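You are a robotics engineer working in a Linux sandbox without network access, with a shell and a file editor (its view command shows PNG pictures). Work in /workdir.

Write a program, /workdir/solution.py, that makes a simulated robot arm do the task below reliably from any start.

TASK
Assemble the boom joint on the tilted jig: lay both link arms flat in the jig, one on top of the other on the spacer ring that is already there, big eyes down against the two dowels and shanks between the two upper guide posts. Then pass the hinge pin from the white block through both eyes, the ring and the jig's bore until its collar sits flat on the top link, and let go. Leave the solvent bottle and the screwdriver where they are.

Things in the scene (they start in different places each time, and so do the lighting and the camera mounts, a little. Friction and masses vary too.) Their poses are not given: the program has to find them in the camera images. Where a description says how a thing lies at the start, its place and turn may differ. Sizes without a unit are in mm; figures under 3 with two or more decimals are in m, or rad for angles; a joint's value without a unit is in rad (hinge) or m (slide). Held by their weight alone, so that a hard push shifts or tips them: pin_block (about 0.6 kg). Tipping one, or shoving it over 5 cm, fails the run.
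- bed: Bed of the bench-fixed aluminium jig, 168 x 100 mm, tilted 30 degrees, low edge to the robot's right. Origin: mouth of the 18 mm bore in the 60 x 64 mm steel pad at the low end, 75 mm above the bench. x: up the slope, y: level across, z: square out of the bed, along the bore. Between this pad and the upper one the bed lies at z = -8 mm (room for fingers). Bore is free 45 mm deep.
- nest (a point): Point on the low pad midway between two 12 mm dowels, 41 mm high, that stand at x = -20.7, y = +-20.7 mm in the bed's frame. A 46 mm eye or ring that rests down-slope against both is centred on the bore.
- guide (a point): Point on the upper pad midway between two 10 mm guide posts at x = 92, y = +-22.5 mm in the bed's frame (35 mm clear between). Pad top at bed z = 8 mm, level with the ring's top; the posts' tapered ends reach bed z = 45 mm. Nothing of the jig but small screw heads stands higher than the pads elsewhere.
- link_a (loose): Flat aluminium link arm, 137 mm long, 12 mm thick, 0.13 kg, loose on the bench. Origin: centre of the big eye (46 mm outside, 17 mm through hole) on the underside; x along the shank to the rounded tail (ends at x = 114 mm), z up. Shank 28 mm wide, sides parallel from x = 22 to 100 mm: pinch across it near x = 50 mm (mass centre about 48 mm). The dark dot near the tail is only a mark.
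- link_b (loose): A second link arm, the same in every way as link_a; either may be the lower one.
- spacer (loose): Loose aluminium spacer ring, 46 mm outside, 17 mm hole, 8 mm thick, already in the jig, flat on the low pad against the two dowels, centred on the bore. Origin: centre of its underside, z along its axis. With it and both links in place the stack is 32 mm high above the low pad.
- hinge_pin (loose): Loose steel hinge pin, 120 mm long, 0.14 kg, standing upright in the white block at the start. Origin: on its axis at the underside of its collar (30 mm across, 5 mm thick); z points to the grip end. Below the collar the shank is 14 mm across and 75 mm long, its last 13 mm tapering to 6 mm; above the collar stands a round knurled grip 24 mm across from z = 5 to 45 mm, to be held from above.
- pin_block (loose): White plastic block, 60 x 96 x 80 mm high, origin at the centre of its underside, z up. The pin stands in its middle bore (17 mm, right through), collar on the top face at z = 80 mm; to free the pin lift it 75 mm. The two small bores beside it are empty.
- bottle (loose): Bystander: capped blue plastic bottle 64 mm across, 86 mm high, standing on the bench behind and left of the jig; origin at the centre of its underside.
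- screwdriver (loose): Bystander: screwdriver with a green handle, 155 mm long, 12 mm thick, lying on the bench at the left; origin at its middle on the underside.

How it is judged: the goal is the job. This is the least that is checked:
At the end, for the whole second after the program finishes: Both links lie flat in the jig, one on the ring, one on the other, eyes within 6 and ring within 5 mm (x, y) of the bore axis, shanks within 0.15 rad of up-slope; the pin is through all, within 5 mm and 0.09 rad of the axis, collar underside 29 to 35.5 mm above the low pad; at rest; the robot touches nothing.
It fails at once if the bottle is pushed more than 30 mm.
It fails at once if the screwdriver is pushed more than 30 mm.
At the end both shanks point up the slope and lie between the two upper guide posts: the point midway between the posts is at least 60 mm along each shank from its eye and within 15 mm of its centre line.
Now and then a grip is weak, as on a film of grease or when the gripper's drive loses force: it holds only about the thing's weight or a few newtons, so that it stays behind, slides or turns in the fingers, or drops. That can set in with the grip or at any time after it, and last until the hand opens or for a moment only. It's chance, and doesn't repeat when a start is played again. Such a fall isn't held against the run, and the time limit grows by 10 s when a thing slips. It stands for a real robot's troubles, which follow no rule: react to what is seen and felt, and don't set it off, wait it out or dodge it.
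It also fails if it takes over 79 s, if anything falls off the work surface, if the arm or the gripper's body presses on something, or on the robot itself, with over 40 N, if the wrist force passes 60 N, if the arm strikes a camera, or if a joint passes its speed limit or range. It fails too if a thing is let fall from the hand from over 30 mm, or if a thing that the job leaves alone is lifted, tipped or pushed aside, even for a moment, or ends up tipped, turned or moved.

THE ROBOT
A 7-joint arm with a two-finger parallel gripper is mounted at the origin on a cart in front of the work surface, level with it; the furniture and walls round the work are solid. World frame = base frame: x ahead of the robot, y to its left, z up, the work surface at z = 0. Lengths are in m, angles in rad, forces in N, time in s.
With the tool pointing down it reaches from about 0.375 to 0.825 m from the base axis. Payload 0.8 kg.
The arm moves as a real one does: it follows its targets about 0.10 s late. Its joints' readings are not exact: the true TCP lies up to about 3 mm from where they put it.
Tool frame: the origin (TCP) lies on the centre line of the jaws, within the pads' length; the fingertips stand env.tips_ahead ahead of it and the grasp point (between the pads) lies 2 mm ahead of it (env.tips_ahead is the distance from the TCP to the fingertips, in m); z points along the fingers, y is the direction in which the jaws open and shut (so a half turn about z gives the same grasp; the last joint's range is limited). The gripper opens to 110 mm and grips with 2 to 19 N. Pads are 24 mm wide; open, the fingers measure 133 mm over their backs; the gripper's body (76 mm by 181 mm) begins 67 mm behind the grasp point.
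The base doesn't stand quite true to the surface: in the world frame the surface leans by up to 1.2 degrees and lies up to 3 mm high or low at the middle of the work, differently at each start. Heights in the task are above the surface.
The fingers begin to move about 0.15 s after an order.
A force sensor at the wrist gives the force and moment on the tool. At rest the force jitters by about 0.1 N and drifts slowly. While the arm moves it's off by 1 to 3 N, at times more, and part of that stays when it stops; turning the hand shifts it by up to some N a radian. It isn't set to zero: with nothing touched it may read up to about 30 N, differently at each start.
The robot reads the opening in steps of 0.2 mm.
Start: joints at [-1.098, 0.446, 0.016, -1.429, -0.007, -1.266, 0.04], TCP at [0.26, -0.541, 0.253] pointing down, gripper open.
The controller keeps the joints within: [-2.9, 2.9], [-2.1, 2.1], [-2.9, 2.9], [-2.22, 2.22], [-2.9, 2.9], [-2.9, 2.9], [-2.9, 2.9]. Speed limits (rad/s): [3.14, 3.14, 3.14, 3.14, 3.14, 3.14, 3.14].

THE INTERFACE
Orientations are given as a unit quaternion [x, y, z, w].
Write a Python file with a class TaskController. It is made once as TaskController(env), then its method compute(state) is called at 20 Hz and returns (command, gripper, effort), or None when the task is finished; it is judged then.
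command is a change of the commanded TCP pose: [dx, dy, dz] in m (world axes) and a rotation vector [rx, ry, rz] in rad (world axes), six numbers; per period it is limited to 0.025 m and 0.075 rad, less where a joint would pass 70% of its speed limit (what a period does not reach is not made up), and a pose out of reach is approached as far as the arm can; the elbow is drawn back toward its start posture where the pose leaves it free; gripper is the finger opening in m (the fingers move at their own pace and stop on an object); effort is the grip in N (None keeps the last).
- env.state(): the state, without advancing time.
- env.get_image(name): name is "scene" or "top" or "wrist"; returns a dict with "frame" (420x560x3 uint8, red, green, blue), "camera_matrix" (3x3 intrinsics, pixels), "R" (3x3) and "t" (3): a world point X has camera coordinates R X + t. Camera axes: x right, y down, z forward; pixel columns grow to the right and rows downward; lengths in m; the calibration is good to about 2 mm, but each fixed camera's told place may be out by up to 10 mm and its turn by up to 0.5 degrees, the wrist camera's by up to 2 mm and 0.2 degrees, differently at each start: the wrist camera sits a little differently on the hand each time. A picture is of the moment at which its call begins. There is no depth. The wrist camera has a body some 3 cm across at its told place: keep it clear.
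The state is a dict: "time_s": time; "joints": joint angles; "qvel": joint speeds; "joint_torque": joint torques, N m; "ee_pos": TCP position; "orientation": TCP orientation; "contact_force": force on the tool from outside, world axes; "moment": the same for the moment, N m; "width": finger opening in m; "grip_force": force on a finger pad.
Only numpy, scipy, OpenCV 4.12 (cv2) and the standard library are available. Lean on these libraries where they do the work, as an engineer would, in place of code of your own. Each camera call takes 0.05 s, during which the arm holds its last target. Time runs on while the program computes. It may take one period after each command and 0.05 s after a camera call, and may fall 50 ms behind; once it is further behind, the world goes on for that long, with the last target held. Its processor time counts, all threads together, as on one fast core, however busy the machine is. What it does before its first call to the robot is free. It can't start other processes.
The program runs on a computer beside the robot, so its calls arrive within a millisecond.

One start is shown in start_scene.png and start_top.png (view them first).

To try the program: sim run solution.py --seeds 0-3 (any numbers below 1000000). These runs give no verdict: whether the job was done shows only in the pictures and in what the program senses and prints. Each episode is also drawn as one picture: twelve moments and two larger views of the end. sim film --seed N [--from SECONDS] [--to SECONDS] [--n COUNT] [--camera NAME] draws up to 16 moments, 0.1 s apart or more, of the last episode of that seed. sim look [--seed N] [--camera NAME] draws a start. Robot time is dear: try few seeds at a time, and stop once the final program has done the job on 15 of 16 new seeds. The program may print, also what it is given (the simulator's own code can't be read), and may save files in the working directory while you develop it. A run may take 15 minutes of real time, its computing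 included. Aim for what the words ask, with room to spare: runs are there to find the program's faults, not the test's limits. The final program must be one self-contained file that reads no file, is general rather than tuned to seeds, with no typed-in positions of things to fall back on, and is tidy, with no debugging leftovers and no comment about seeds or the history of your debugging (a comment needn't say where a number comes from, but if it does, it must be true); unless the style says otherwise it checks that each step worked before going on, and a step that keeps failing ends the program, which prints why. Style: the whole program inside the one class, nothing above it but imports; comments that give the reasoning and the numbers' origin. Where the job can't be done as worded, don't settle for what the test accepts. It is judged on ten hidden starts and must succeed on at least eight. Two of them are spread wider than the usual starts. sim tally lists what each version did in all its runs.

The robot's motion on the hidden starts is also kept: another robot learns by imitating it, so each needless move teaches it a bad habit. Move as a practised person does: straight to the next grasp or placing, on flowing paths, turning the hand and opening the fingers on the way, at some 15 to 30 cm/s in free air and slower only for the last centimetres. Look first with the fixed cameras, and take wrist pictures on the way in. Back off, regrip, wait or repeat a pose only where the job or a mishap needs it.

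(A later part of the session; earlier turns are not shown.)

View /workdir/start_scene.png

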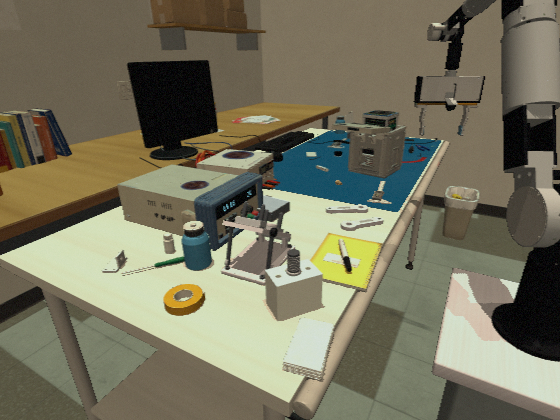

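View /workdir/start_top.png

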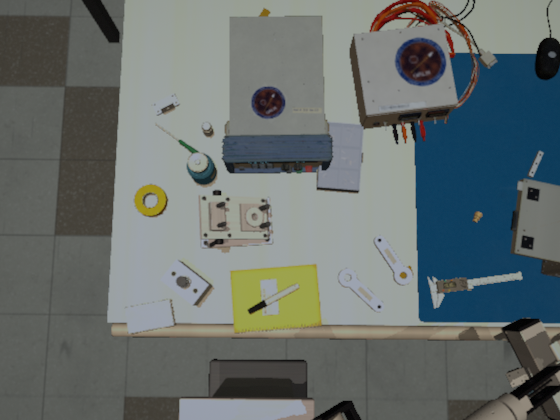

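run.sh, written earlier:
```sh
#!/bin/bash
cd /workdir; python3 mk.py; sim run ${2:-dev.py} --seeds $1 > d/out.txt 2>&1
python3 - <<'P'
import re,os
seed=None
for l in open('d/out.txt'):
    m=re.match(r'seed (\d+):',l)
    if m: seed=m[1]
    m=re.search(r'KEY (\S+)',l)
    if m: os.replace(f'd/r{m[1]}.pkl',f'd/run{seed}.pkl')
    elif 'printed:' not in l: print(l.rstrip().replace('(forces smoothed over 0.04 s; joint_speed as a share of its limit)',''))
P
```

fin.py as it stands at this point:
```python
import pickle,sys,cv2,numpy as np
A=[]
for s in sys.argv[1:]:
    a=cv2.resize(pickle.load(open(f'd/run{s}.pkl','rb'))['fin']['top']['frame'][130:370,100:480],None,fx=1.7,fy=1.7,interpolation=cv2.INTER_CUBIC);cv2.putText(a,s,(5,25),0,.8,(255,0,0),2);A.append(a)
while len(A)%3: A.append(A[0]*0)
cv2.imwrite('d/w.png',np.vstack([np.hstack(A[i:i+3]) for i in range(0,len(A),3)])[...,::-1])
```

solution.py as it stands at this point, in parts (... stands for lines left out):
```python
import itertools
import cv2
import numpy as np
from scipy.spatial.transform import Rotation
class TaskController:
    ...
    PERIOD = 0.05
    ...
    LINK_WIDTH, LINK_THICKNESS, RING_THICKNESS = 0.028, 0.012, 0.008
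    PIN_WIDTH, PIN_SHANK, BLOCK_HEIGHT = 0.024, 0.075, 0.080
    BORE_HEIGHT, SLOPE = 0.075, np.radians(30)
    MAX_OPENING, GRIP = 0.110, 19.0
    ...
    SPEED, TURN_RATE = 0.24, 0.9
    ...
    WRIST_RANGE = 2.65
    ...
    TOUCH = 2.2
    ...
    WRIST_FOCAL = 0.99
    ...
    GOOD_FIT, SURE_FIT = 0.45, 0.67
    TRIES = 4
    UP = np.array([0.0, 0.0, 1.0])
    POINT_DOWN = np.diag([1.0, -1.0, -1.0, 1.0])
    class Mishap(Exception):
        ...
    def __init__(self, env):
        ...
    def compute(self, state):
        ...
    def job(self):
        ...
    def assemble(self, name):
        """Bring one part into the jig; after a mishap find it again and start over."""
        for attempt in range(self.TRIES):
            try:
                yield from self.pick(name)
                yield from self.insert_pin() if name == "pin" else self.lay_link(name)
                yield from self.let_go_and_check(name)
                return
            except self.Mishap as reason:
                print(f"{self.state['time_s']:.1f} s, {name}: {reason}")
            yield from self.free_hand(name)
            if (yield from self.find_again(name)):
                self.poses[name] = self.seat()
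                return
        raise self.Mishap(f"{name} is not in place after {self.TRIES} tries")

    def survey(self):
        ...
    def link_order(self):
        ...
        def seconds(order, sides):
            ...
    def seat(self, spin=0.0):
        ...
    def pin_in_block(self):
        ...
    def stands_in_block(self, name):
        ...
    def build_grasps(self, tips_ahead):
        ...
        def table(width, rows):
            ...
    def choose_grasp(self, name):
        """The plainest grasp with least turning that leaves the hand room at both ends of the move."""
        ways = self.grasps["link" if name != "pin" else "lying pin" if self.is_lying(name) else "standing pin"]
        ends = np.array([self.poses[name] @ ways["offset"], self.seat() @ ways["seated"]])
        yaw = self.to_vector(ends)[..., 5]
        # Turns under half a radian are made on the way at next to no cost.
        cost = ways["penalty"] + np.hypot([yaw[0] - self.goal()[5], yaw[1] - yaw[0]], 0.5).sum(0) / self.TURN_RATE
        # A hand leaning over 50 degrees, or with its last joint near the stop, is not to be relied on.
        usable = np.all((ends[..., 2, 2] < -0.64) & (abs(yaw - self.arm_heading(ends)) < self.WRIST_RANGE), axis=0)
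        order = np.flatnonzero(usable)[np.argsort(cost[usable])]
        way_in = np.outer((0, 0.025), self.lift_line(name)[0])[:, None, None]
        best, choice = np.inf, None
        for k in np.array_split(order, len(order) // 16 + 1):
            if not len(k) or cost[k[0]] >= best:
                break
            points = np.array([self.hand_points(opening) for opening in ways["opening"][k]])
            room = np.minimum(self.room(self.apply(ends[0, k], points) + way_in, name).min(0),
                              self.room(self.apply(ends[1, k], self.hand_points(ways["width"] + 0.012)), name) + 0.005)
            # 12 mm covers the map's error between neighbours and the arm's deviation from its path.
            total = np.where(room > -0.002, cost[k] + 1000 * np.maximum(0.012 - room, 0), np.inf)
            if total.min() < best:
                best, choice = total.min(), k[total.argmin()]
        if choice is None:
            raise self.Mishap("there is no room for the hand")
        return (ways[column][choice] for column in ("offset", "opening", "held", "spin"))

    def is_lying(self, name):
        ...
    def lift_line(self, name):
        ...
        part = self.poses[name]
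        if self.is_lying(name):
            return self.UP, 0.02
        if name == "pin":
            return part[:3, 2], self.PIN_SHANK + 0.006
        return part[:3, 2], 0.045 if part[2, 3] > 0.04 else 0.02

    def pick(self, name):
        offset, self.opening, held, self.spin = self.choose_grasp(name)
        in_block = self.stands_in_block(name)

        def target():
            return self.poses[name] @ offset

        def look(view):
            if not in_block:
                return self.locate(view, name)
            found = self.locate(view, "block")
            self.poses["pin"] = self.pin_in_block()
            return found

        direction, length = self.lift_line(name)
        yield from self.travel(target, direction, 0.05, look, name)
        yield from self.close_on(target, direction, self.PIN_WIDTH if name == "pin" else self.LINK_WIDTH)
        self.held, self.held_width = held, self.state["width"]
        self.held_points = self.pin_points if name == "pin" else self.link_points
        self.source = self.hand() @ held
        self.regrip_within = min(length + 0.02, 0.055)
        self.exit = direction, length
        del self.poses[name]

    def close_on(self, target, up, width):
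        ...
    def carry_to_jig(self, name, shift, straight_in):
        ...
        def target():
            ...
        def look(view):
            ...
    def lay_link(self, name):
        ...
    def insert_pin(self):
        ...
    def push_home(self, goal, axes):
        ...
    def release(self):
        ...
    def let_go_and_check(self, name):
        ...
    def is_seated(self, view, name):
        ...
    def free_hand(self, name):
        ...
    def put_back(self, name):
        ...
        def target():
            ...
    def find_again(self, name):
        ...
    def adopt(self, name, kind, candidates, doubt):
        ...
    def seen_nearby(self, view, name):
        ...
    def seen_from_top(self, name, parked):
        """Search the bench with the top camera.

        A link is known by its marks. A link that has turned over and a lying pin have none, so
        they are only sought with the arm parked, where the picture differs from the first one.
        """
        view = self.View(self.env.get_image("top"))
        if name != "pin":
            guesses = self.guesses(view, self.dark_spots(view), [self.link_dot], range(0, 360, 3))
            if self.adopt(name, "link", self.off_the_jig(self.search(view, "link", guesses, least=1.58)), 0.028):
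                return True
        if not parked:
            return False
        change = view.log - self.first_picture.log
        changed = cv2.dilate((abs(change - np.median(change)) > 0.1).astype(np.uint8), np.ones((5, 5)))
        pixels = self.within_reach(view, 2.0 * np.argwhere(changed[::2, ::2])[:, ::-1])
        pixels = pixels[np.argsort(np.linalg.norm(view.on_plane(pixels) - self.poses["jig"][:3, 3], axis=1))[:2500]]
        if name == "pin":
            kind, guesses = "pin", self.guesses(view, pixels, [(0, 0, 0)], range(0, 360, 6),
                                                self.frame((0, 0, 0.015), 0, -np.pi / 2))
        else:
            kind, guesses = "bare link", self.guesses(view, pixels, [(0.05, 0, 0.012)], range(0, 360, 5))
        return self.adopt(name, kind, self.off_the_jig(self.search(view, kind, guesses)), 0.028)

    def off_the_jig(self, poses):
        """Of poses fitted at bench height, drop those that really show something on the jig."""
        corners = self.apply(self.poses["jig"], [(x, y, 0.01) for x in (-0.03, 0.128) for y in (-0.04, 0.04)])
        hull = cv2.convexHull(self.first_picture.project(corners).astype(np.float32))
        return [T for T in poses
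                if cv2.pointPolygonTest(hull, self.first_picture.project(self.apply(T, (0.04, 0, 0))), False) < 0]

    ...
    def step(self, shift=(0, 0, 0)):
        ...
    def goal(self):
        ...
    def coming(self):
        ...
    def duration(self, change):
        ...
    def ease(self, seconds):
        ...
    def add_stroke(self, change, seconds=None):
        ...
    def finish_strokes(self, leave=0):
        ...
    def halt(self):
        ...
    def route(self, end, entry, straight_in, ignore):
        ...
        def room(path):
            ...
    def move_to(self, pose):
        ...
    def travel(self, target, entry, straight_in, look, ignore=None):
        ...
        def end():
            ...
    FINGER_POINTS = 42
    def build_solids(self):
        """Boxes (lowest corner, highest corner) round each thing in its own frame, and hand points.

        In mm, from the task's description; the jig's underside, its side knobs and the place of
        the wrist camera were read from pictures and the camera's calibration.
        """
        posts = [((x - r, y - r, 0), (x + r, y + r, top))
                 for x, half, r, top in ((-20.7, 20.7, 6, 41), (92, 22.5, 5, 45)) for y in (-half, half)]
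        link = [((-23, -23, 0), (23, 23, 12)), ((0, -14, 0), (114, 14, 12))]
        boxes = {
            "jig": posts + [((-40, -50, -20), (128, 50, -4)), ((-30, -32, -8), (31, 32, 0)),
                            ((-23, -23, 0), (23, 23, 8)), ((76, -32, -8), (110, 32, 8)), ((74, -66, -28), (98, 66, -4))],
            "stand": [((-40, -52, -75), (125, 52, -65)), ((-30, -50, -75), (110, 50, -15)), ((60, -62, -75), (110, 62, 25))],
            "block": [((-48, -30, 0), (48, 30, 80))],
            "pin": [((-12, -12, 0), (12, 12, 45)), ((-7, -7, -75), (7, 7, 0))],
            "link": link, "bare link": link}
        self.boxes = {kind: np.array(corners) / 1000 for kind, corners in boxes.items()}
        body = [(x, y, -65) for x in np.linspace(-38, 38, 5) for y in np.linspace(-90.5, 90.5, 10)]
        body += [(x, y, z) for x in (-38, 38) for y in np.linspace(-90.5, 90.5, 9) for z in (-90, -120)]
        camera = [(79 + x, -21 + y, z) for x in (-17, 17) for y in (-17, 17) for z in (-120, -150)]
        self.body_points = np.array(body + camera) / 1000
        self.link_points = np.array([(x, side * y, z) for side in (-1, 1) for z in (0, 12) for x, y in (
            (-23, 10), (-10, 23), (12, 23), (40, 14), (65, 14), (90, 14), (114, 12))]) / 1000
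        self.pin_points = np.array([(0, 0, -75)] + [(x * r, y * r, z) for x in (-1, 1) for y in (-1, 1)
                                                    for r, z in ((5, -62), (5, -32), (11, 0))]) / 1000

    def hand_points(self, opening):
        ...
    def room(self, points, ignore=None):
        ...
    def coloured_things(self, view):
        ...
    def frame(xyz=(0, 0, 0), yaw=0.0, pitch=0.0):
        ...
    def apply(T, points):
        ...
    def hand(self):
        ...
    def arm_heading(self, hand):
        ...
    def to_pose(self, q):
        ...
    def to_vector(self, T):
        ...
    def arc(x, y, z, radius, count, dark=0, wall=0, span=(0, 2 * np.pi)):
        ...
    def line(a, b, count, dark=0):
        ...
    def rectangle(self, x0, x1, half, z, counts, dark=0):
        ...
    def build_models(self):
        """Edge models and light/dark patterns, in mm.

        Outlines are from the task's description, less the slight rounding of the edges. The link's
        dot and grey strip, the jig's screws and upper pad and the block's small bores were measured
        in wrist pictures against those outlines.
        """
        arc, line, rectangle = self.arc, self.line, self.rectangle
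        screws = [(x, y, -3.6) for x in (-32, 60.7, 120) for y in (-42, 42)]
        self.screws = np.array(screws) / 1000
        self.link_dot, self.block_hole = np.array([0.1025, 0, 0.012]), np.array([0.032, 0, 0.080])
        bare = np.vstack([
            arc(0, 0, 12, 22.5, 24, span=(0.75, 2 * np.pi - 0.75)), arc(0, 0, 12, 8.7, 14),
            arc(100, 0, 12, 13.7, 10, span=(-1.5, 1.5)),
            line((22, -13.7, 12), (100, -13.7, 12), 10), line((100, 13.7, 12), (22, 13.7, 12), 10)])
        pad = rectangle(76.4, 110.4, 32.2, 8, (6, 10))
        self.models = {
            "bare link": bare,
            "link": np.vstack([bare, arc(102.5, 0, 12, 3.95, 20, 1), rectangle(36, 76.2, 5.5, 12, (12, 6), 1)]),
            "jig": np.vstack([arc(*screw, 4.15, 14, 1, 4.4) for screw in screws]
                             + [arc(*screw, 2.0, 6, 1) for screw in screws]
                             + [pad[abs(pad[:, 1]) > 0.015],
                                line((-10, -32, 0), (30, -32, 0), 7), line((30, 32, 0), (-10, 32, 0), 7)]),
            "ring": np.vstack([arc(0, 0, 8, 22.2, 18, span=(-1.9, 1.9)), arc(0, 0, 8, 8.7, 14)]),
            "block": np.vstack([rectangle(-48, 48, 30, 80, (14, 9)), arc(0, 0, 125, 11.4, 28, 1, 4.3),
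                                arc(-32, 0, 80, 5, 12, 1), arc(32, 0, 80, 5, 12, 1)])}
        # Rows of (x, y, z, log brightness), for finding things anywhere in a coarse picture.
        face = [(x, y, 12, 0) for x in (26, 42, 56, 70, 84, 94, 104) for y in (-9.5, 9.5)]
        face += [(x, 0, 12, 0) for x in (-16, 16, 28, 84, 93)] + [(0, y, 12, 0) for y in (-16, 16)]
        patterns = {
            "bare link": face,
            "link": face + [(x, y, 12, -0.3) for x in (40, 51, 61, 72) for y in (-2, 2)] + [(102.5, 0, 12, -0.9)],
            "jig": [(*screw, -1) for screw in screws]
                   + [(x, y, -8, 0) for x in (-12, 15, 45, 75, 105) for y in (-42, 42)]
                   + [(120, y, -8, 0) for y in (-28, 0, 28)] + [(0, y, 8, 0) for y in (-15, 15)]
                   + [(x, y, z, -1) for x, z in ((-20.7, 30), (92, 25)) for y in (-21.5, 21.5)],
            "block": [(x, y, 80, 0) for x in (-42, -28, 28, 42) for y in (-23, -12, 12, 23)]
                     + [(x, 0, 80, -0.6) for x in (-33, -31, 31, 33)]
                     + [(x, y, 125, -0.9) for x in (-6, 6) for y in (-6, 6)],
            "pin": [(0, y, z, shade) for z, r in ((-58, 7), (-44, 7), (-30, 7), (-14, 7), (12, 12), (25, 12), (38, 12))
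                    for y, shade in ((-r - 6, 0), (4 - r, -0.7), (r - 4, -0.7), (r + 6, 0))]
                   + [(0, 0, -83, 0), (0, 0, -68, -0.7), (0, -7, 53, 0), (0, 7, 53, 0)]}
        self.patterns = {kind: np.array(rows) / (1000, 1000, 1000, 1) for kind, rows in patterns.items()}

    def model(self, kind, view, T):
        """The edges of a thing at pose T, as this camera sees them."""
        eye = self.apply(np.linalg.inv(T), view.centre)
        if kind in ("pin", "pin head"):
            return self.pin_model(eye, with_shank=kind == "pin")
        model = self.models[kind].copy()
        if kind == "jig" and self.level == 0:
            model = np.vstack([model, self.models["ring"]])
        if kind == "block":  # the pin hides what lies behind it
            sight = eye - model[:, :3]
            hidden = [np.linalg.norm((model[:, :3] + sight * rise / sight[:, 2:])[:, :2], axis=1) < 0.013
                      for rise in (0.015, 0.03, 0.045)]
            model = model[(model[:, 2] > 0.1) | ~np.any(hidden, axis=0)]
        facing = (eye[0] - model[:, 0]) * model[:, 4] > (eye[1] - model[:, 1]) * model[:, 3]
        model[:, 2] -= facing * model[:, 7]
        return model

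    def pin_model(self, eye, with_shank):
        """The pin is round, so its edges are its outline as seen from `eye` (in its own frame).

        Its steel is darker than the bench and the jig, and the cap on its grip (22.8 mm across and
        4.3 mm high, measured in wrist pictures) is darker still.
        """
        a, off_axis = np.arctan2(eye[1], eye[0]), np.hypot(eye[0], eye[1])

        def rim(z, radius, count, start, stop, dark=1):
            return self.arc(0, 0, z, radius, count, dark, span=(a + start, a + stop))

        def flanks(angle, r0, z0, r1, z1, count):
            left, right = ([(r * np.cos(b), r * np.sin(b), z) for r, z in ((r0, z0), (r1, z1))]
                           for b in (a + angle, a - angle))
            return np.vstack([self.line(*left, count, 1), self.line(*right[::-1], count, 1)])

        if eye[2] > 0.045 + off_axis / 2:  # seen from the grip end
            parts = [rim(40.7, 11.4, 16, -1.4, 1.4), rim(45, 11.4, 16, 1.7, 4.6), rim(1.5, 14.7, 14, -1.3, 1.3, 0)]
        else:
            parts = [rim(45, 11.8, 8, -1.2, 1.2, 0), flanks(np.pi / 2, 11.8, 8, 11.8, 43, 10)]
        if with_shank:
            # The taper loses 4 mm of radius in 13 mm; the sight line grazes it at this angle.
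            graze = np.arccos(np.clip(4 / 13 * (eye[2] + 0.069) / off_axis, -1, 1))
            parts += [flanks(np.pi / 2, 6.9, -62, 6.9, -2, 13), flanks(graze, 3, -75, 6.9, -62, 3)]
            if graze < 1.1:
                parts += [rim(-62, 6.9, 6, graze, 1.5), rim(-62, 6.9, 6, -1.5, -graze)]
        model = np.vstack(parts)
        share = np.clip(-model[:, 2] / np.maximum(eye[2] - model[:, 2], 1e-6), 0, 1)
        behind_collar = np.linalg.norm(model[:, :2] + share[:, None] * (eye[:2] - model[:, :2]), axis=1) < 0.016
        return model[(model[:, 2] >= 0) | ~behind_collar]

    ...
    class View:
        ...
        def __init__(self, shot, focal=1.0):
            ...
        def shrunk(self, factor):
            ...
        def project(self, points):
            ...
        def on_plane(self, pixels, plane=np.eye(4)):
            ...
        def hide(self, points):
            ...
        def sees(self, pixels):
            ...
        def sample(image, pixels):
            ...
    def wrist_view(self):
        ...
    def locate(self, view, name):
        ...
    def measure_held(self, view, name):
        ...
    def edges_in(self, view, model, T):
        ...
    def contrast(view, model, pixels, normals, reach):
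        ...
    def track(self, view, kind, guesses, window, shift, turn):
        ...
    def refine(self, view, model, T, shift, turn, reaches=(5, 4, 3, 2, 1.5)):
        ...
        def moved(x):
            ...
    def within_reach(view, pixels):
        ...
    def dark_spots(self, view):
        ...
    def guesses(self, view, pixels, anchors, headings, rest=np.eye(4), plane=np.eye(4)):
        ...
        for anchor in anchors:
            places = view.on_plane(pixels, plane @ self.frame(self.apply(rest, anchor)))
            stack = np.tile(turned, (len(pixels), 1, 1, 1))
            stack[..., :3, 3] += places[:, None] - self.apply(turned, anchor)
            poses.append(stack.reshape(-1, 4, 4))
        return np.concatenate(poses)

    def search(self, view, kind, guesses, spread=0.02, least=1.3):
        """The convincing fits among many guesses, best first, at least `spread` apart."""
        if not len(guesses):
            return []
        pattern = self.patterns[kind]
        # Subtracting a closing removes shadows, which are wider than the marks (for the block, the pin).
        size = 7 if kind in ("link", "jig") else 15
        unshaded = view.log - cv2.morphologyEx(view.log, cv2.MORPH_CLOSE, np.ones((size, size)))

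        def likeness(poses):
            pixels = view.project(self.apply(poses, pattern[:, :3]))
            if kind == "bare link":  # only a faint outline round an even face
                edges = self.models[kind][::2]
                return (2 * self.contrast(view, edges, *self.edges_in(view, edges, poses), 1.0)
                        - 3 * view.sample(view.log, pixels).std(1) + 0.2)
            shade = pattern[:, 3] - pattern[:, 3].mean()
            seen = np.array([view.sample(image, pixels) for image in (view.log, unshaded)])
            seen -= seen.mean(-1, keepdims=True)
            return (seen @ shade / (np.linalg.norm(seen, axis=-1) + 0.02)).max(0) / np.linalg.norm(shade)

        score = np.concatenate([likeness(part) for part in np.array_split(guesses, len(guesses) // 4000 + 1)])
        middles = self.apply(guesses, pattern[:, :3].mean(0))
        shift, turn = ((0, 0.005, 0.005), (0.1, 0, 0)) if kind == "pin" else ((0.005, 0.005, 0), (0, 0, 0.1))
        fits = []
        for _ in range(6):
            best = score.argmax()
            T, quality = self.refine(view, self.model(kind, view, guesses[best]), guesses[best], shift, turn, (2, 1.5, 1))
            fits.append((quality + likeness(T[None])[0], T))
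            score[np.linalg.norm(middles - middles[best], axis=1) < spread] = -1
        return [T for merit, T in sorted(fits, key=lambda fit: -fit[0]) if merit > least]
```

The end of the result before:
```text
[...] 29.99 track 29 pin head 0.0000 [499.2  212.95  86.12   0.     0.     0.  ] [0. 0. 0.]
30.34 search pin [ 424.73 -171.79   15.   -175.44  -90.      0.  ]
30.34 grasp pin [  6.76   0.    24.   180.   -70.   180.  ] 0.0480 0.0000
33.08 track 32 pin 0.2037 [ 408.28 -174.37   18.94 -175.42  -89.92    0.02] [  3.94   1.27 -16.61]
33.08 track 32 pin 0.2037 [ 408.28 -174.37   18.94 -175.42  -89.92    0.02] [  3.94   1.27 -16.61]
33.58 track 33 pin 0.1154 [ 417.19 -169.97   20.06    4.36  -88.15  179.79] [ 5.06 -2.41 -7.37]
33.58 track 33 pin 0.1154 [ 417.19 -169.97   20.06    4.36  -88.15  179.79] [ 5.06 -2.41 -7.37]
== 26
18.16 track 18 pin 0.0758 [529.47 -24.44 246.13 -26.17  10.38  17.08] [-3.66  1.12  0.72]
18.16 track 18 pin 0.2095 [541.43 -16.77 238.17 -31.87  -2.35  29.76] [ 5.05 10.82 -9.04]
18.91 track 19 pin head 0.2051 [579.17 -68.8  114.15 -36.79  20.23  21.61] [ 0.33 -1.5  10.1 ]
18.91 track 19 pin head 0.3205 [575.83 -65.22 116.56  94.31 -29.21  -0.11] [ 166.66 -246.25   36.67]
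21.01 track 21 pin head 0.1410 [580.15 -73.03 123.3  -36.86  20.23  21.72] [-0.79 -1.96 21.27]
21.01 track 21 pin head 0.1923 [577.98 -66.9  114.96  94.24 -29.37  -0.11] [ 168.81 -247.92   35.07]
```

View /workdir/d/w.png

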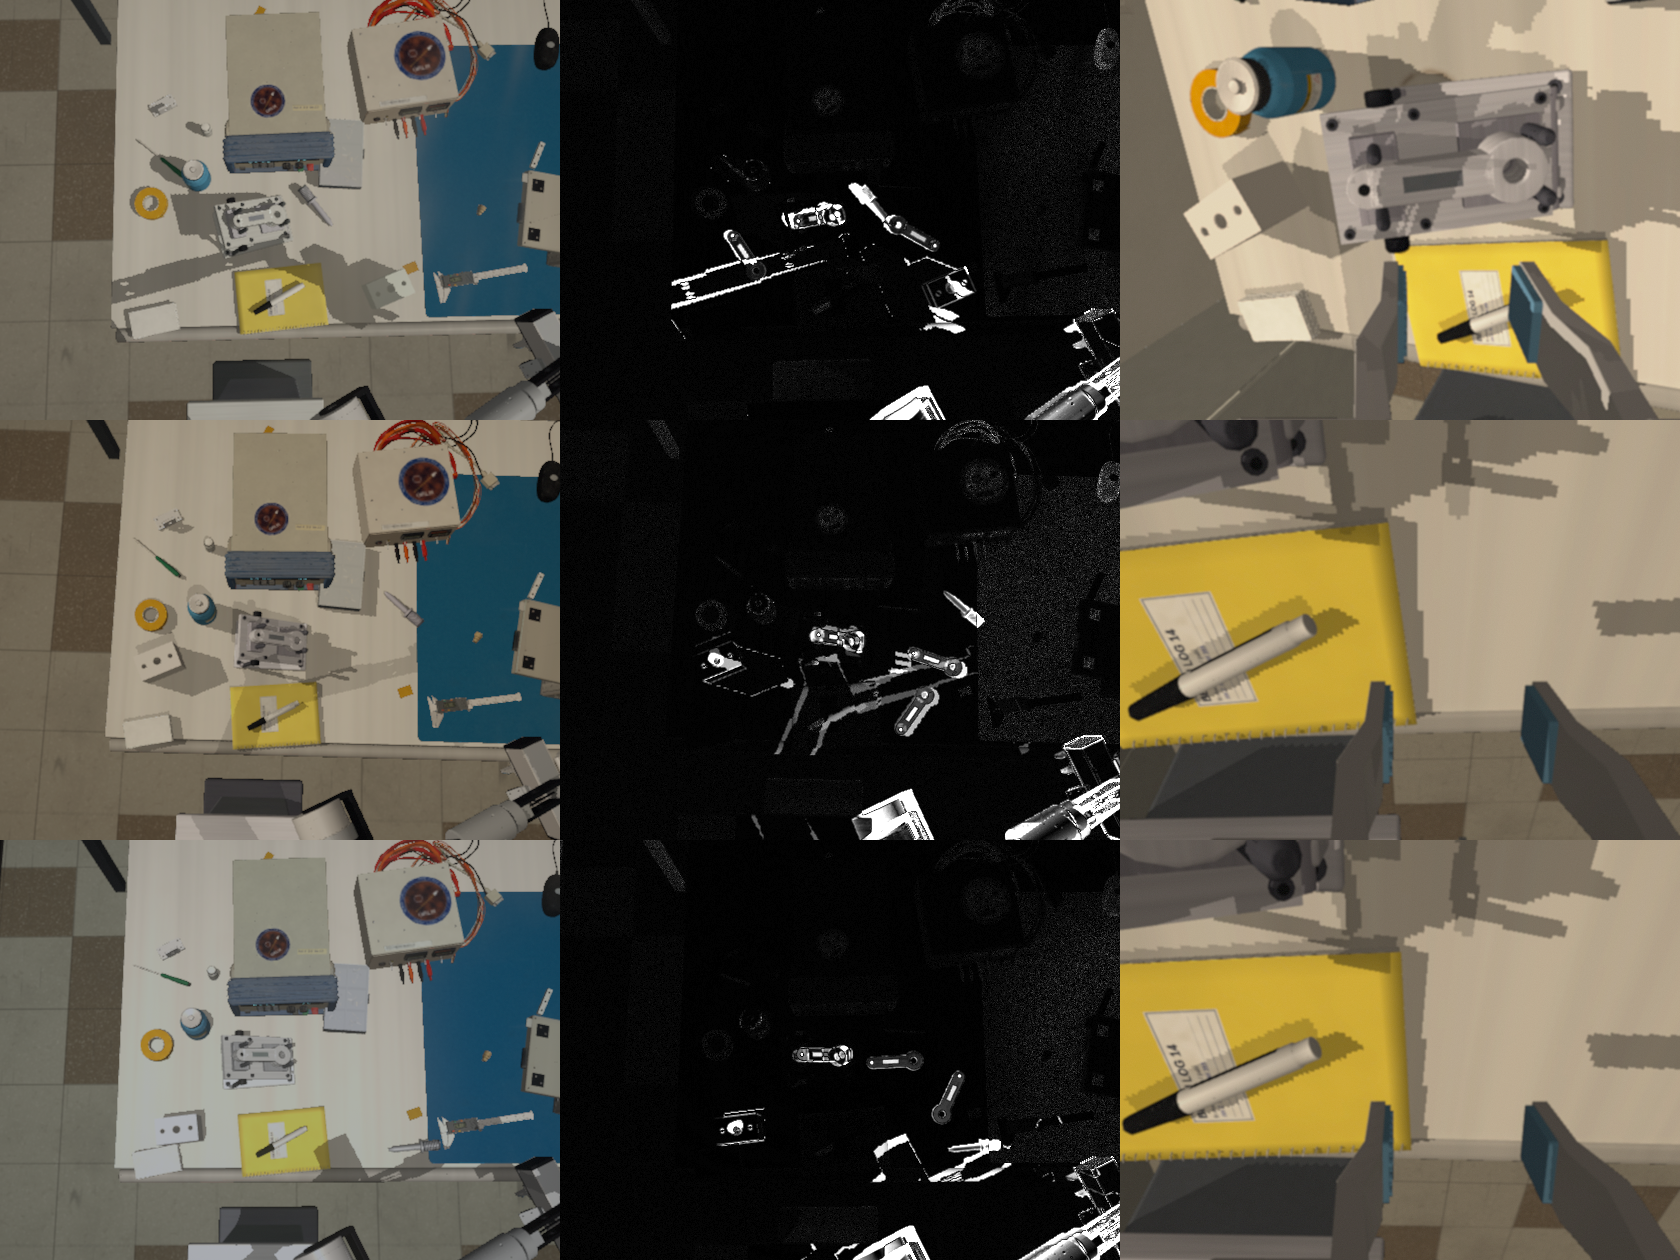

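```bash
cd /workdir; python3 - <<'E'
s=open('solution.py').read()
i=s.index("        change = view.log - self.first_picture.log");j=s.index("    def off_the_jig")
s=s[:i]+'''        change = cv2.log(view.rgb) - cv2.log(self.first_picture.rgb)
        # A log ratio of 0.03 is about the noise on the bench; 0.09 is a clear change.
        changed = np.clip(abs(change - np.median(change, axis=(0, 1))).max(-1) / 0.06 - 0.5, 0, 1).astype(np.float32)
        solid = cv2.blur(changed, (5, 5)) > 0.7
        pixels = self.within_reach(view, 2.0 * np.argwhere(solid[::2, ::2])[:, ::-1])
        pixels = pixels[::len(pixels) // 2500 + 1]
        if name == "pin":
            kind, anchor, rest = "fallen pin", (0, 0, 0.02), self.frame((0, 0, 0.015), 0, -np.pi / 2)
        else:
            kind, anchor, rest = "bare link", (0.05, 0, 0.012), np.eye(4)
        guesses = self.guesses(view, pixels, [anchor], range(0, 360, 6), rest)
        return self.adopt(name, kind, self.off_the_jig(self.search(view, kind, guesses, 1.1, changed=changed)), 0.028)

'''+s[j:]
i=s.index("    def search(self")
s=s[:i]+'''    def search(self, view, kind, guesses, least=1.3, spread=0.02, changed=None):
        """The fits among many guesses, best first, `spread` apart, with at least the merit `least`.

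        Merit is the edge fit's quality plus the correlation with the thing's pattern, so 2 at best.
        The pattern is sought in the picture, or if given in a map of where the picture has changed.
        """
        if not len(guesses):
            return []
        pattern = self.patterns[kind]
        shade = pattern[:, 3] - pattern[:, 3].mean()
        # Subtracting a closing removes shadows, which are wider than the marks (on the block, the pin).
        size = 15 if kind == "block" else 7
        unshaded = view.log - cv2.morphologyEx(view.log, cv2.MORPH_CLOSE, np.ones((size, size)))
        images = (view.log, unshaded) if changed is None else (changed,)

        def likeness(poses):
            pixels = view.project(self.apply(poses, pattern[:, :3]))
            seen = np.array([view.sample(image, pixels) for image in images])
            seen -= seen.mean(-1, keepdims=True)
            return (seen @ shade / (np.linalg.norm(seen, axis=-1) + 0.02)).max(0) / np.linalg.norm(shade)

        score = np.concatenate([likeness(part) for part in np.array_split(guesses, len(guesses) // 4000 + 1)])
        middles = self.apply(guesses, pattern[:, :3].mean(0))
        # Things stay on their plane; a fallen pin's normal to that plane is its x axis.
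        prior = ((0, 0.005, 0.005), (0.1, 0, 0)) if kind == "fallen pin" else ((0.005, 0.005, 0), (0, 0, 0.1))
        fits = []
        for _ in range(6 if changed is None else 20):
            best = score.argmax()
            T, quality = self.refine(view, self.model(kind, view, guesses[best]), guesses[best], *prior, (2, 1.5, 1))
            fits.append((quality + likeness(T[None])[0], T))
            score[np.linalg.norm(middles - middles[best], axis=1) < spread] = -1
        return [T for merit, T in sorted(fits, key=lambda fit: -fit[0]) if merit > least]
'''
i=s.index("        # Rows of (x, y, z, log brightness)");j=s.index('            "jig": [(*screw, -1)')
s=s[:i]+'''        # Rows of (x, y, z, log brightness), for finding things anywhere in a coarse picture.
        # Those of the unmarked parts are 1 on the part and 0 round it.
        face = [(x, y, 12, 0) for x in (26, 42, 56, 70, 84, 94, 104) for y in (-9.5, 9.5)]
        face += [(x, 0, 12, 0) for x in (-16, 16, 28, 84, 93)] + [(0, y, 12, 0) for y in (-16, 16)]
        patterns = {
            "link": face + [(x, y, 12, -0.3) for x in (40, 51, 61, 72) for y in (-2, 2)] + [(102.5, 0, 12, -0.9)],
'''+s[j:]
i=s.index('            "pin": [(0, y, z, shade)');j=s.index("        self.patterns =")
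s=s[:i]+'''            "bare link": [(x, y, z, 1) for x, y, z, _ in face] + [(-32, 0, 12, 0), (123, 0, 12, 0)]
                         + [(x, side * y, 12, 0) for side in (-1, 1)
                            for x, y in ((-22, 22), (0, 32), (36, 22), (58, 22), (80, 22), (102, 22))],
            "fallen pin": [(0, y, z, inside) for z, r in ((-58, 7), (-36, 7), (-14, 7), (10, 12), (25, 12), (39, 12))
                           for y, inside in ((-r - 7, 0), (4 - r, 1), (r - 4, 1), (r + 7, 0))]
                          + [(0, 0, -85, 0), (0, 0, -68, 1), (0, -7, 54, 0), (0, 7, 54, 0)]}
'''+s[j:]
s=s.replace('''        if kind in ("pin", "pin head"):
            return self.pin_model(eye, with_shank=kind == "pin")
''','''        if "pin" in kind:
            model = self.pin_model(eye, with_shank=kind != "pin head")
            if kind == "fallen pin":  # lit from the side, or on the mat, it may well be the brighter
                model[model[:, 2] < 0.04, 6] = 0
            return model
''')
s=s.replace('''            parts = [rim(45, 11.8, 8, -1.2, 1.2, 0), flanks(np.pi / 2, 11.8, 8, 11.8, 43, 10)]
''','''            parts = [rim(45, 11.4, 8, -1.2, 1.2, 0), rim(0, 14.7, 10, -1.5, 1.5, 0)]
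        if eye[2] < 0.045 + 1.5 * off_axis or self.is_lying("pin"):
            parts.append(flanks(np.pi / 2, 11.8, 8, 11.8, 39, 9))
''' if False else '''            parts = [rim(45, 11.4, 8, -1.2, 1.2, 0), rim(0, 14.7, 10, -1.5, 1.5, 0),
                     flanks(np.pi / 2, 11.8, 8, 11.8, 39, 9)]
''')
s=s.replace('''            "pin": [((-12, -12, 0), (12, 12, 45)), ((-7, -7, -75), (7, 7, 0))],
            "link": link, "bare link": link}''','''            "pin": pin, "fallen pin": pin, "link": link, "bare link": link}''').replace('''        boxes = {
''','''        pin = [((-12, -12, 0), (12, 12, 45)), ((-7, -7, -75), (7, 7, 0))]
        boxes = {
''')
s=s.replace('guesses, least=1.58)','guesses, 1.58)')
s=s.replace('''            try:
                yield from self.pick(name)
''','''            grasp = self.choose_grasp(name)
            try:
                yield from self.pick(name, *grasp)
''').replace('''    def pick(self, name):
        offset, self.opening, held, self.spin = self.choose_grasp(name)
''','''    def pick(self, name, offset, opening, held, spin):
        self.opening, self.spin = opening, spin
''').replace('"there is no room for the hand"','f"there is no room for the hand where {name} lies"').replace("for attempt in range(self.TRIES)","for _ in range(self.TRIES)")
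open('solution.py','w').write(s)
E
cat > tf.py <<'E'
import pickle,sys,numpy as np,cv2,types,time
src=open('solution.py').read().replace("        return [T for merit, T in sorted(fits","        if changed is not None: print('  ',[(round(float(m),2),T[:2,3].round(2).tolist()) for m,T in sorted(fits,key=lambda f:-f[0])[:3]])\n        return [T for merit, T in sorted(fits")
exec(src);C=TaskController
st=pickle.load(open('d/s0.pkl','rb'))['state']
for s in (20,21,22,23,26,24):
    d=pickle.load(open(f'd/run{s}.pkl','rb'));T=[r['shot'] for r in d['V'] if r['dist']==1];cur=[T[0]]
    c=C(types.SimpleNamespace(state=lambda:st,get_image=lambda n:cur[0],tips_ahead=.014));c.survey();cur[0]=T[-1];t=time.time()
    print(s,c.seen_from_top('pin',True),c.poses['pin'][:3,3].round(3),c.poses['pin'][:3,2].round(2),round(time.time()-t,2))
    c.level=2;c.poses.pop('link 1');c.poses.pop('link 2')
    try: print([np.round(x,3) for x in list(c.choose_grasp('pin'))[1::2]])
    except C.Mishap as e: print(e)
# bare links: the first picture is replaced by the last one (links gone), the marks are painted out of the new one
for s in (20,21,22,23,26):
    d=pickle.load(open(f'd/run{s}.pkl','rb'));T=[r['shot'] for r in d['V'] if r['dist']==1];cur=[T[0]]
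    c=C(types.SimpleNamespace(state=lambda:st,get_image=lambda n:cur[0],tips_ahead=.014));c.survey();v=c.first_picture;m=np.zeros((420,560),np.uint8)
    for n in ('link 1','link 2'):
        for a,b in ((.033,.079),(.097,.108)): cv2.fillConvexPoly(m,np.round(v.project(c.apply(c.poses[n],[(a,-.007,.012),(b,-.007,.012),(b,.007,.012),(a,.007,.012)]))).astype(np.int32),1)
    print('true',c.poses['link 1'][:2,3].round(2),c.poses['link 2'][:2,3].round(2));c.poses.pop('link 2')
    cur[0]=dict(T[0],frame=cv2.inpaint(T[0]['frame'],m,2,cv2.INPAINT_NS));c.first_picture=C.View(T[-1]);c.seen_from_top('link 1',True)
E
OMP_NUM_THREADS=1 python3 tf.py
```

```text
   [(1.36, [0.6, -0.16]), (1.32, [0.62, -0.14]), (1.26, [0.6, -0.02])]
20 True [ 0.598 -0.161  0.015] [-0.67 -0.75  0.  ] 0.77
[np.float64(0.048), np.float64(0.0)]
   [(1.52, [0.68, -0.06]), (1.17, [0.59, -0.02]), (1.17, [0.68, -0.09])]
21 True [ 0.68  -0.059  0.015] [ 0.09  1.   -0.  ] 0.27
there is no room for the hand where pin lies
   [(1.35, [0.3, -0.51]), (1.19, [0.56, 0.02]), (1.18, [0.54, 0.11])]
22 True [ 0.3   -0.51   0.015] [ 0.12 -0.99 -0.  ] 0.21
[np.float64(0.048), np.float64(0.0)]
   [(1.72, [0.65, -0.39]), (1.27, [0.4, -0.13]), (1.25, [0.56, -0.06])]
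23 True [ 0.649 -0.388  0.015] [-0.67 -0.74  0.  ] 0.39
[np.float64(0.048), np.float64(0.0)]
   [(1.48, [0.36, -0.38]), (1.27, [0.36, -0.4]), (1.26, [0.31, -0.32])]
26 True [ 0.359 -0.38   0.015] [ 0.09 -1.    0.  ] 0.26
[np.float64(0.048), np.float64(0.0)]
   [(1.29, [0.54, -0.21]), (1.13, [0.33, -0.65]), (1.04, [0.52, -0.22])]
24 True [ 0.536 -0.213  0.015] [0.92 0.38 0.  ] 0.14
[np.float64(0.048), np.float64(0.0)]
true [0.45 0.13] [ 0.56 -0.22]
   [(1.02, [0.65, -0.12]), (1.01, [0.61, -0.06]), (0.99, [0.28, -0.6])]
true [ 0.4  -0.35] [0.5  0.21]
   [(1.1, [0.31, -0.6]), (1.0, [0.58, 0.04]), (0.94, [0.28, -0.56])]
true [ 0.62 -0.33] [ 0.46 -0.24]
   [(1.08, [0.29, -0.46]), (1.02, [0.58, -0.06]), (1.02, [0.31, -0.53])]
true [ 0.44 -0.29] [ 0.51 -0.36]
   [(1.58, [0.5, -0.37]), (1.33, [0.43, -0.3]), (1.2, [0.48, -0.21])]
true [ 0.57 -0.23] [ 0.44 -0.29]
   [(1.7, [0.44, -0.29]), (1.31, [0.56, -0.24]), (1.1, [0.54, -0.35])]
```

```bash
cd /workdir; python3 - <<'E'
s=open('solution.py').read()
s=s.replace('''        # A log ratio of 0.03 is about the noise on the bench; 0.09 is a clear change.
        changed = np.clip(abs(change - np.median(change, axis=(0, 1))).max(-1) / 0.06 - 0.5, 0, 1).astype(np.float32)
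        solid = cv2.blur(changed, (5, 5)) > 0.7
        pixels = self.within_reach(view, 2.0 * np.argwhere(solid[::2, ::2])[:, ::-1])
''','''        # A log ratio of 0.015 is about the noise on the bench; a link differs from it by 0.05 or so.
        changed = np.clip(abs(change - np.median(change, axis=(0, 1))).max(-1) / 0.03 - 0.5, 0, 1).astype(np.float32)
        solid = cv2.blur(changed, (5, 5)) > 0.6
        pixels = self.within_reach(view, 2.0 * np.argwhere(solid[::2, ::2])[:, ::-1])
        # The parked hand is a change too.
        pixels = pixels[np.linalg.norm(view.on_plane(pixels, self.hand()) - self.q[:3], axis=1) > 0.12]
''')
s=s.replace('''        middles = self.apply(guesses, pattern[:, :3].mean(0))
''','''        if changed is not None:
            # Where a part used to lie has changed as well, but shows no edges now.
            keep = np.argsort(-score)[:4000]
            guesses, edges = guesses[keep], self.model(kind, view, guesses[keep[0]])
            score = score[keep] + 3 * self.contrast(view, edges, *self.edges_in(view, edges, guesses), 1.0)
        middles = self.apply(guesses, pattern[:, :3].mean(0))
''').replace("for _ in range(6 if changed is None else 20):","for _ in range(6 if changed is None else 12):").replace("guesses, 1.1, changed=changed","guesses, changed=changed")
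open('solution.py','w').write(s)
E
OMP_NUM_THREADS=1 python3 tf.py
```

```text
   [(1.27, [0.62, -0.14]), (1.22, [0.58, 0.03]), (1.17, [0.31, -0.34])]
20 False [ 0.402 -0.327  0.08 ] [0. 0. 1.] 0.68
[np.float64(0.048), np.float64(-1.047)]
   [(1.46, [0.68, -0.06]), (1.22, [0.68, -0.09]), (1.21, [0.52, -0.24])]
21 True [ 0.68  -0.059  0.015] [ 0.09  1.   -0.  ] 0.29
there is no room for the hand where pin lies
   [(1.2, [0.54, 0.11]), (1.18, [0.3, -0.48]), (1.11, [0.56, -0.04])]
22 False [0.441 0.268 0.08 ] [0. 0. 1.] 0.27
[np.float64(0.048), np.float64(-1.047)]
   [(1.66, [0.65, -0.39]), (1.34, [0.38, -0.05]), (1.22, [0.59, -0.05])]
23 True [ 0.649 -0.388  0.015] [-0.67 -0.74  0.  ] 0.46
[np.float64(0.048), np.float64(0.0)]
   [(1.38, [0.36, -0.38]), (1.21, [0.36, -0.4]), (1.2, [0.3, -0.31])]
26 True [ 0.359 -0.38   0.015] [ 0.09 -1.    0.  ] 0.42
[np.float64(0.048), np.float64(0.0)]
   [(1.17, [0.49, -0.24]), (1.15, [0.53, -0.21]), (1.04, [0.31, -0.39])]
24 False [ 0.411 -0.249  0.08 ] [0. 0. 1.] 0.22
[np.float64(0.048), np.float64(-1.047)]
true [0.45 0.13] [ 0.56 -0.22]
   [(1.49, [0.56, -0.2]), (1.3, [0.55, -0.22]), (1.3, [0.53, 0.18])]
true [ 0.4  -0.35] [0.5  0.21]
   [(1.78, [0.5, 0.21]), (1.45, [0.39, -0.35]), (1.35, [0.61, -0.07])]
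true [ 0.62 -0.33] [ 0.46 -0.24]
   [(1.58, [0.62, -0.32]), (1.56, [0.46, -0.23]), (1.25, [0.29, -0.19])]
true [ 0.44 -0.29] [ 0.51 -0.36]
   [(1.57, [0.5, -0.37]), (1.32, [0.36, -0.24]), (1.27, [0.48, -0.21])]
true [ 0.57 -0.23] [ 0.44 -0.29]
   [(1.82, [0.57, -0.23]), (1.71, [0.44, -0.29]), (1.14, [0.29, -0.21])]
```

```bash
cd /workdir; sed -i 's/guesses, changed=changed/guesses, 1.25, changed=changed/' solution.py; INJECT='[(2,-0.24)]' ./run.sh 23,25;  INJECT='[(2,0.2)]' ./run.sh 26,28; INJECT='[(0,-0.1),(1,-0.1),(0,-0.075),(1,-0.125)]' ./run.sh 30-35; python3 fin.py 23 25 26 28 $(seq 30 35)
```

View /workdir/d/w.png

```text
seed 23: ran (32.39 s, 0.49 s of it while the program computed)
  peaks : {'wrist_N': 9.56, 'joint_speed': 0.45}
    inject [2, -0.24]
    16.9 s, pin: it slipped out of the fingers
    level 3 t 30.9
seed 25: ran (38.56 s, 0.86 s of it while the program computed)
  peaks : {'wrist_N': 6.39, 'joint_speed': 0.69}
    inject [2, -0.24]
    19.6 s, pin: it slipped out of the fingers
    26.6 s, pin: the wrist camera does not show what it should
    30.5 s, pin: the wrist camera does not show what it should
    34.5 s, pin: the wrist camera does not show what it should
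    Giving up: pin cannot be found again
    level 2 t 37.1
2 run
seed 26: ran (33.26 s, 0.21 s of it while the program computed)
  peaks : {'wrist_N': 8.87, 'joint_speed': 0.51}
    inject [2, 0.2]
    18.1 s, pin: it slipped out of the fingers
    level 3 t 31.8
seed 28: ran (25.67 s, 0.23 s of it while the program computed)
  peaks : {'wrist_N': 7.41, 'joint_speed': 0.51}
    inject [2, 0.2]
    18.2 s, pin: it slipped out of the fingers
    Giving up: pin cannot be found again
    level 2 t 24.2
2 run
seed 30: ran (44.48 s, 0.47 s of it while the program computed)
  peaks : {'wrist_N': 37.49, 'joint_speed': 0.43}
    inject [0, -0.075]
    8.1 s, link 2: it slipped out of the fingers
    14.7 s, link 2: the wrist camera does not show what it should
    27.2 s, link 1: the wrist camera does not show what it should
    level 3 t 43.0
seed 31: ran (32.75 s, 0.35 s of it while the program computed)
  peaks : {'wrist_N': 4.79, 'joint_speed': 0.37}
    inject [0, -0.1]
    7.4 s, link 2: it slipped out of the fingers
    level 3 t 31.3
seed 32: ran (31.6 s, 0.6 s of it while the program computed)
  peaks : {'wrist_N': 22.9, 'joint_speed': 0.54}
    inject [1, -0.125]
    13.7 s, link 1: it slipped out of the fingers
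    17.2 s, link 1: the fingers closed to 83 mm
    level 3 t 30.1
seed 33: ran (28.46 s, 0.31 s of it while the program computed)
  peaks : {'wrist_N': 19.02, 'joint_speed': 0.33}
    inject [1, -0.1]
    14.3 s, link 1: it slipped out of the fingers
    level 3 t 27.0
seed 34: ran (38.79 s, 0.09 s of it while the program computed)
  peaks : {'wrist_N': 7.62, 'joint_speed': 0.5}
    inject [1, -0.125]
    14.5 s, link 2: it slipped out of the fingers
    level 3 t 37.3
seed 35: stopped at 18.35 s: the arm or the gripper's body pressed on something with over 40 N (gripper body/arm wrist3 on power_supply_c2) (18.35 s, 0.27 s of it while the program computed)
  peaks : {'wrist_N': 41.66, 'joint_speed': 0.35}
    inject [0, -0.1]
    6.9 s, link 2: it slipped out of the fingers
    16.8 s, link 2: the grip went weak
    16.9 s, link 2: it slipped out of the fingers
6 run
Traceback (most recent call last):
  File "/workdir/fin.py", line 4, in <module>
    a=cv2.resize(pickle.load(open(f'd/run{s}.pkl','rb'))['fin']['top']['frame'][130:370,100:480],None,fx=1.7,fy=1.7,interpolation=cv2.INTER_CUBIC);cv2.putText(a,s,(5,25),0,.8,(255,0,0),2);A.append(a)
                             ~~~~^^^^^^^^^^^^^^^^^^^^^^
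FileNotFoundError: [Errno 2] No such file or directory: 'd/run35.pkl'
```

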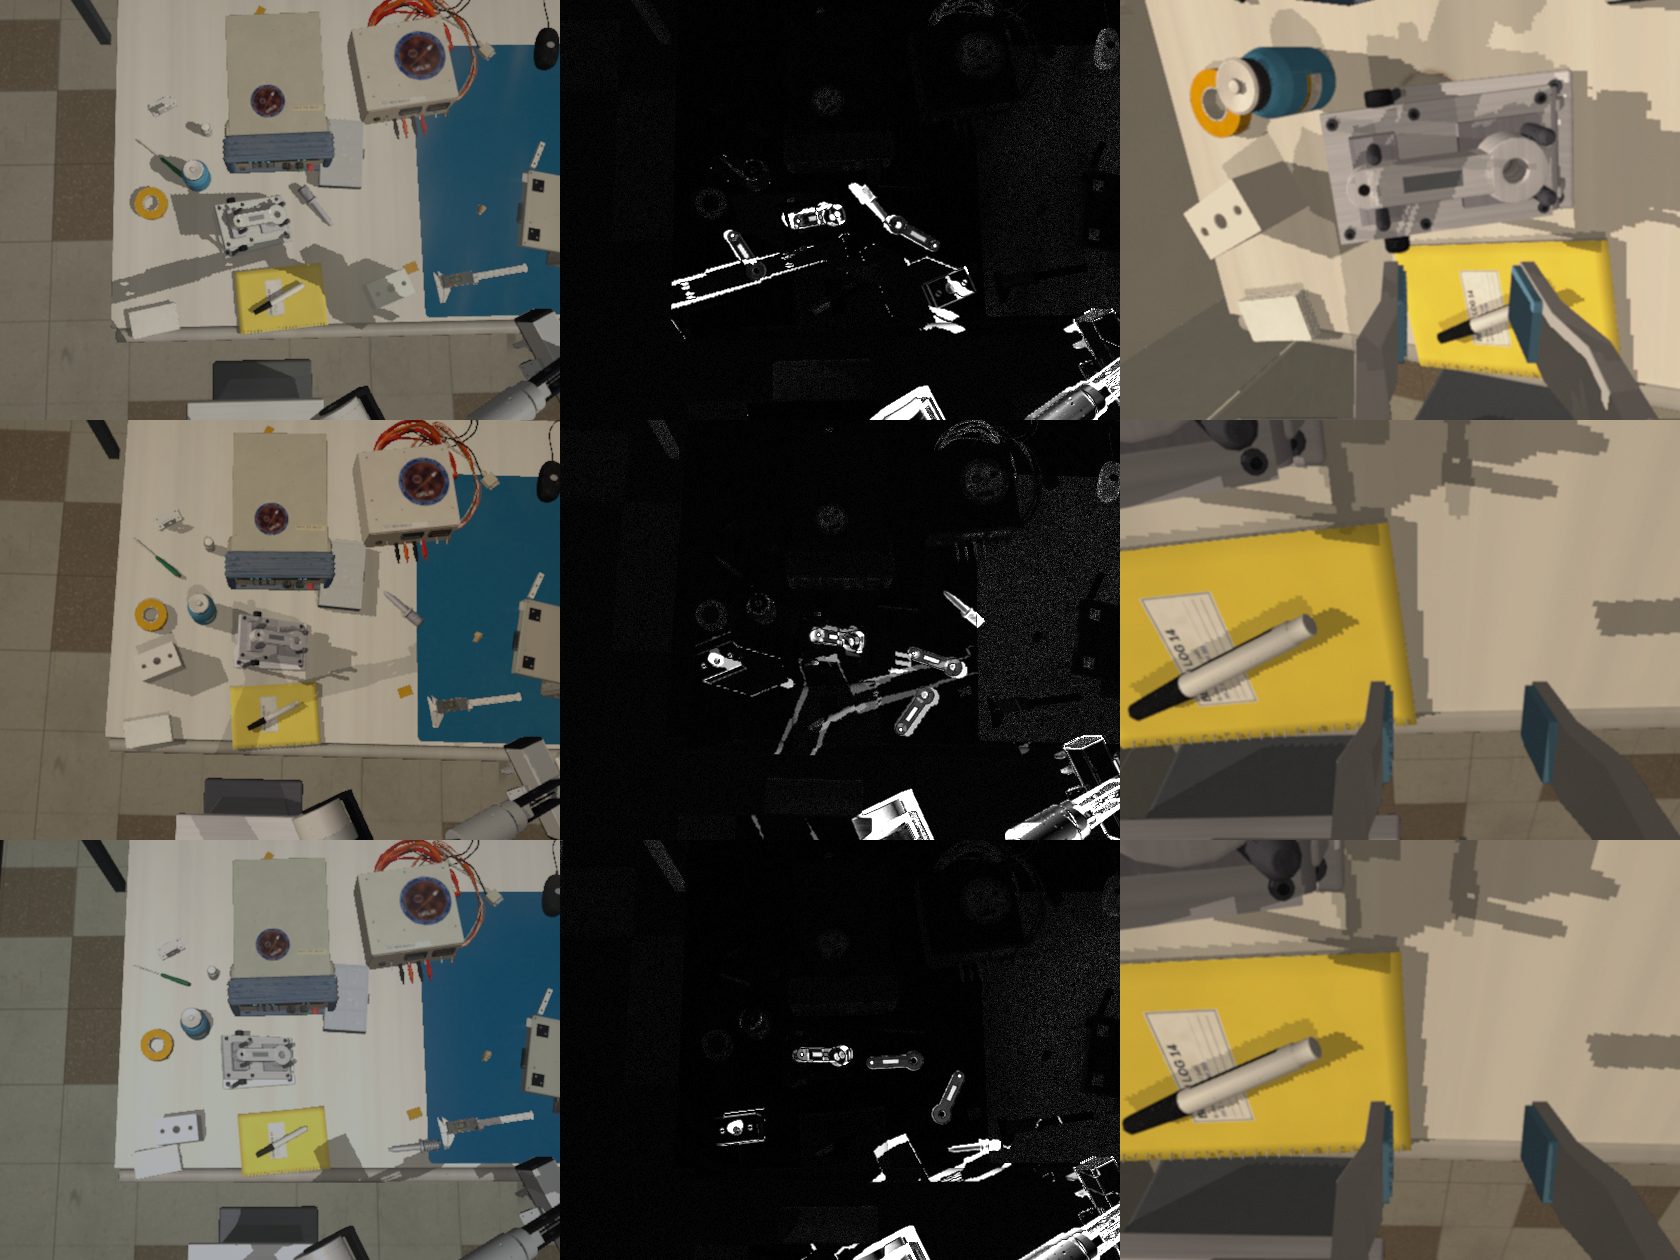

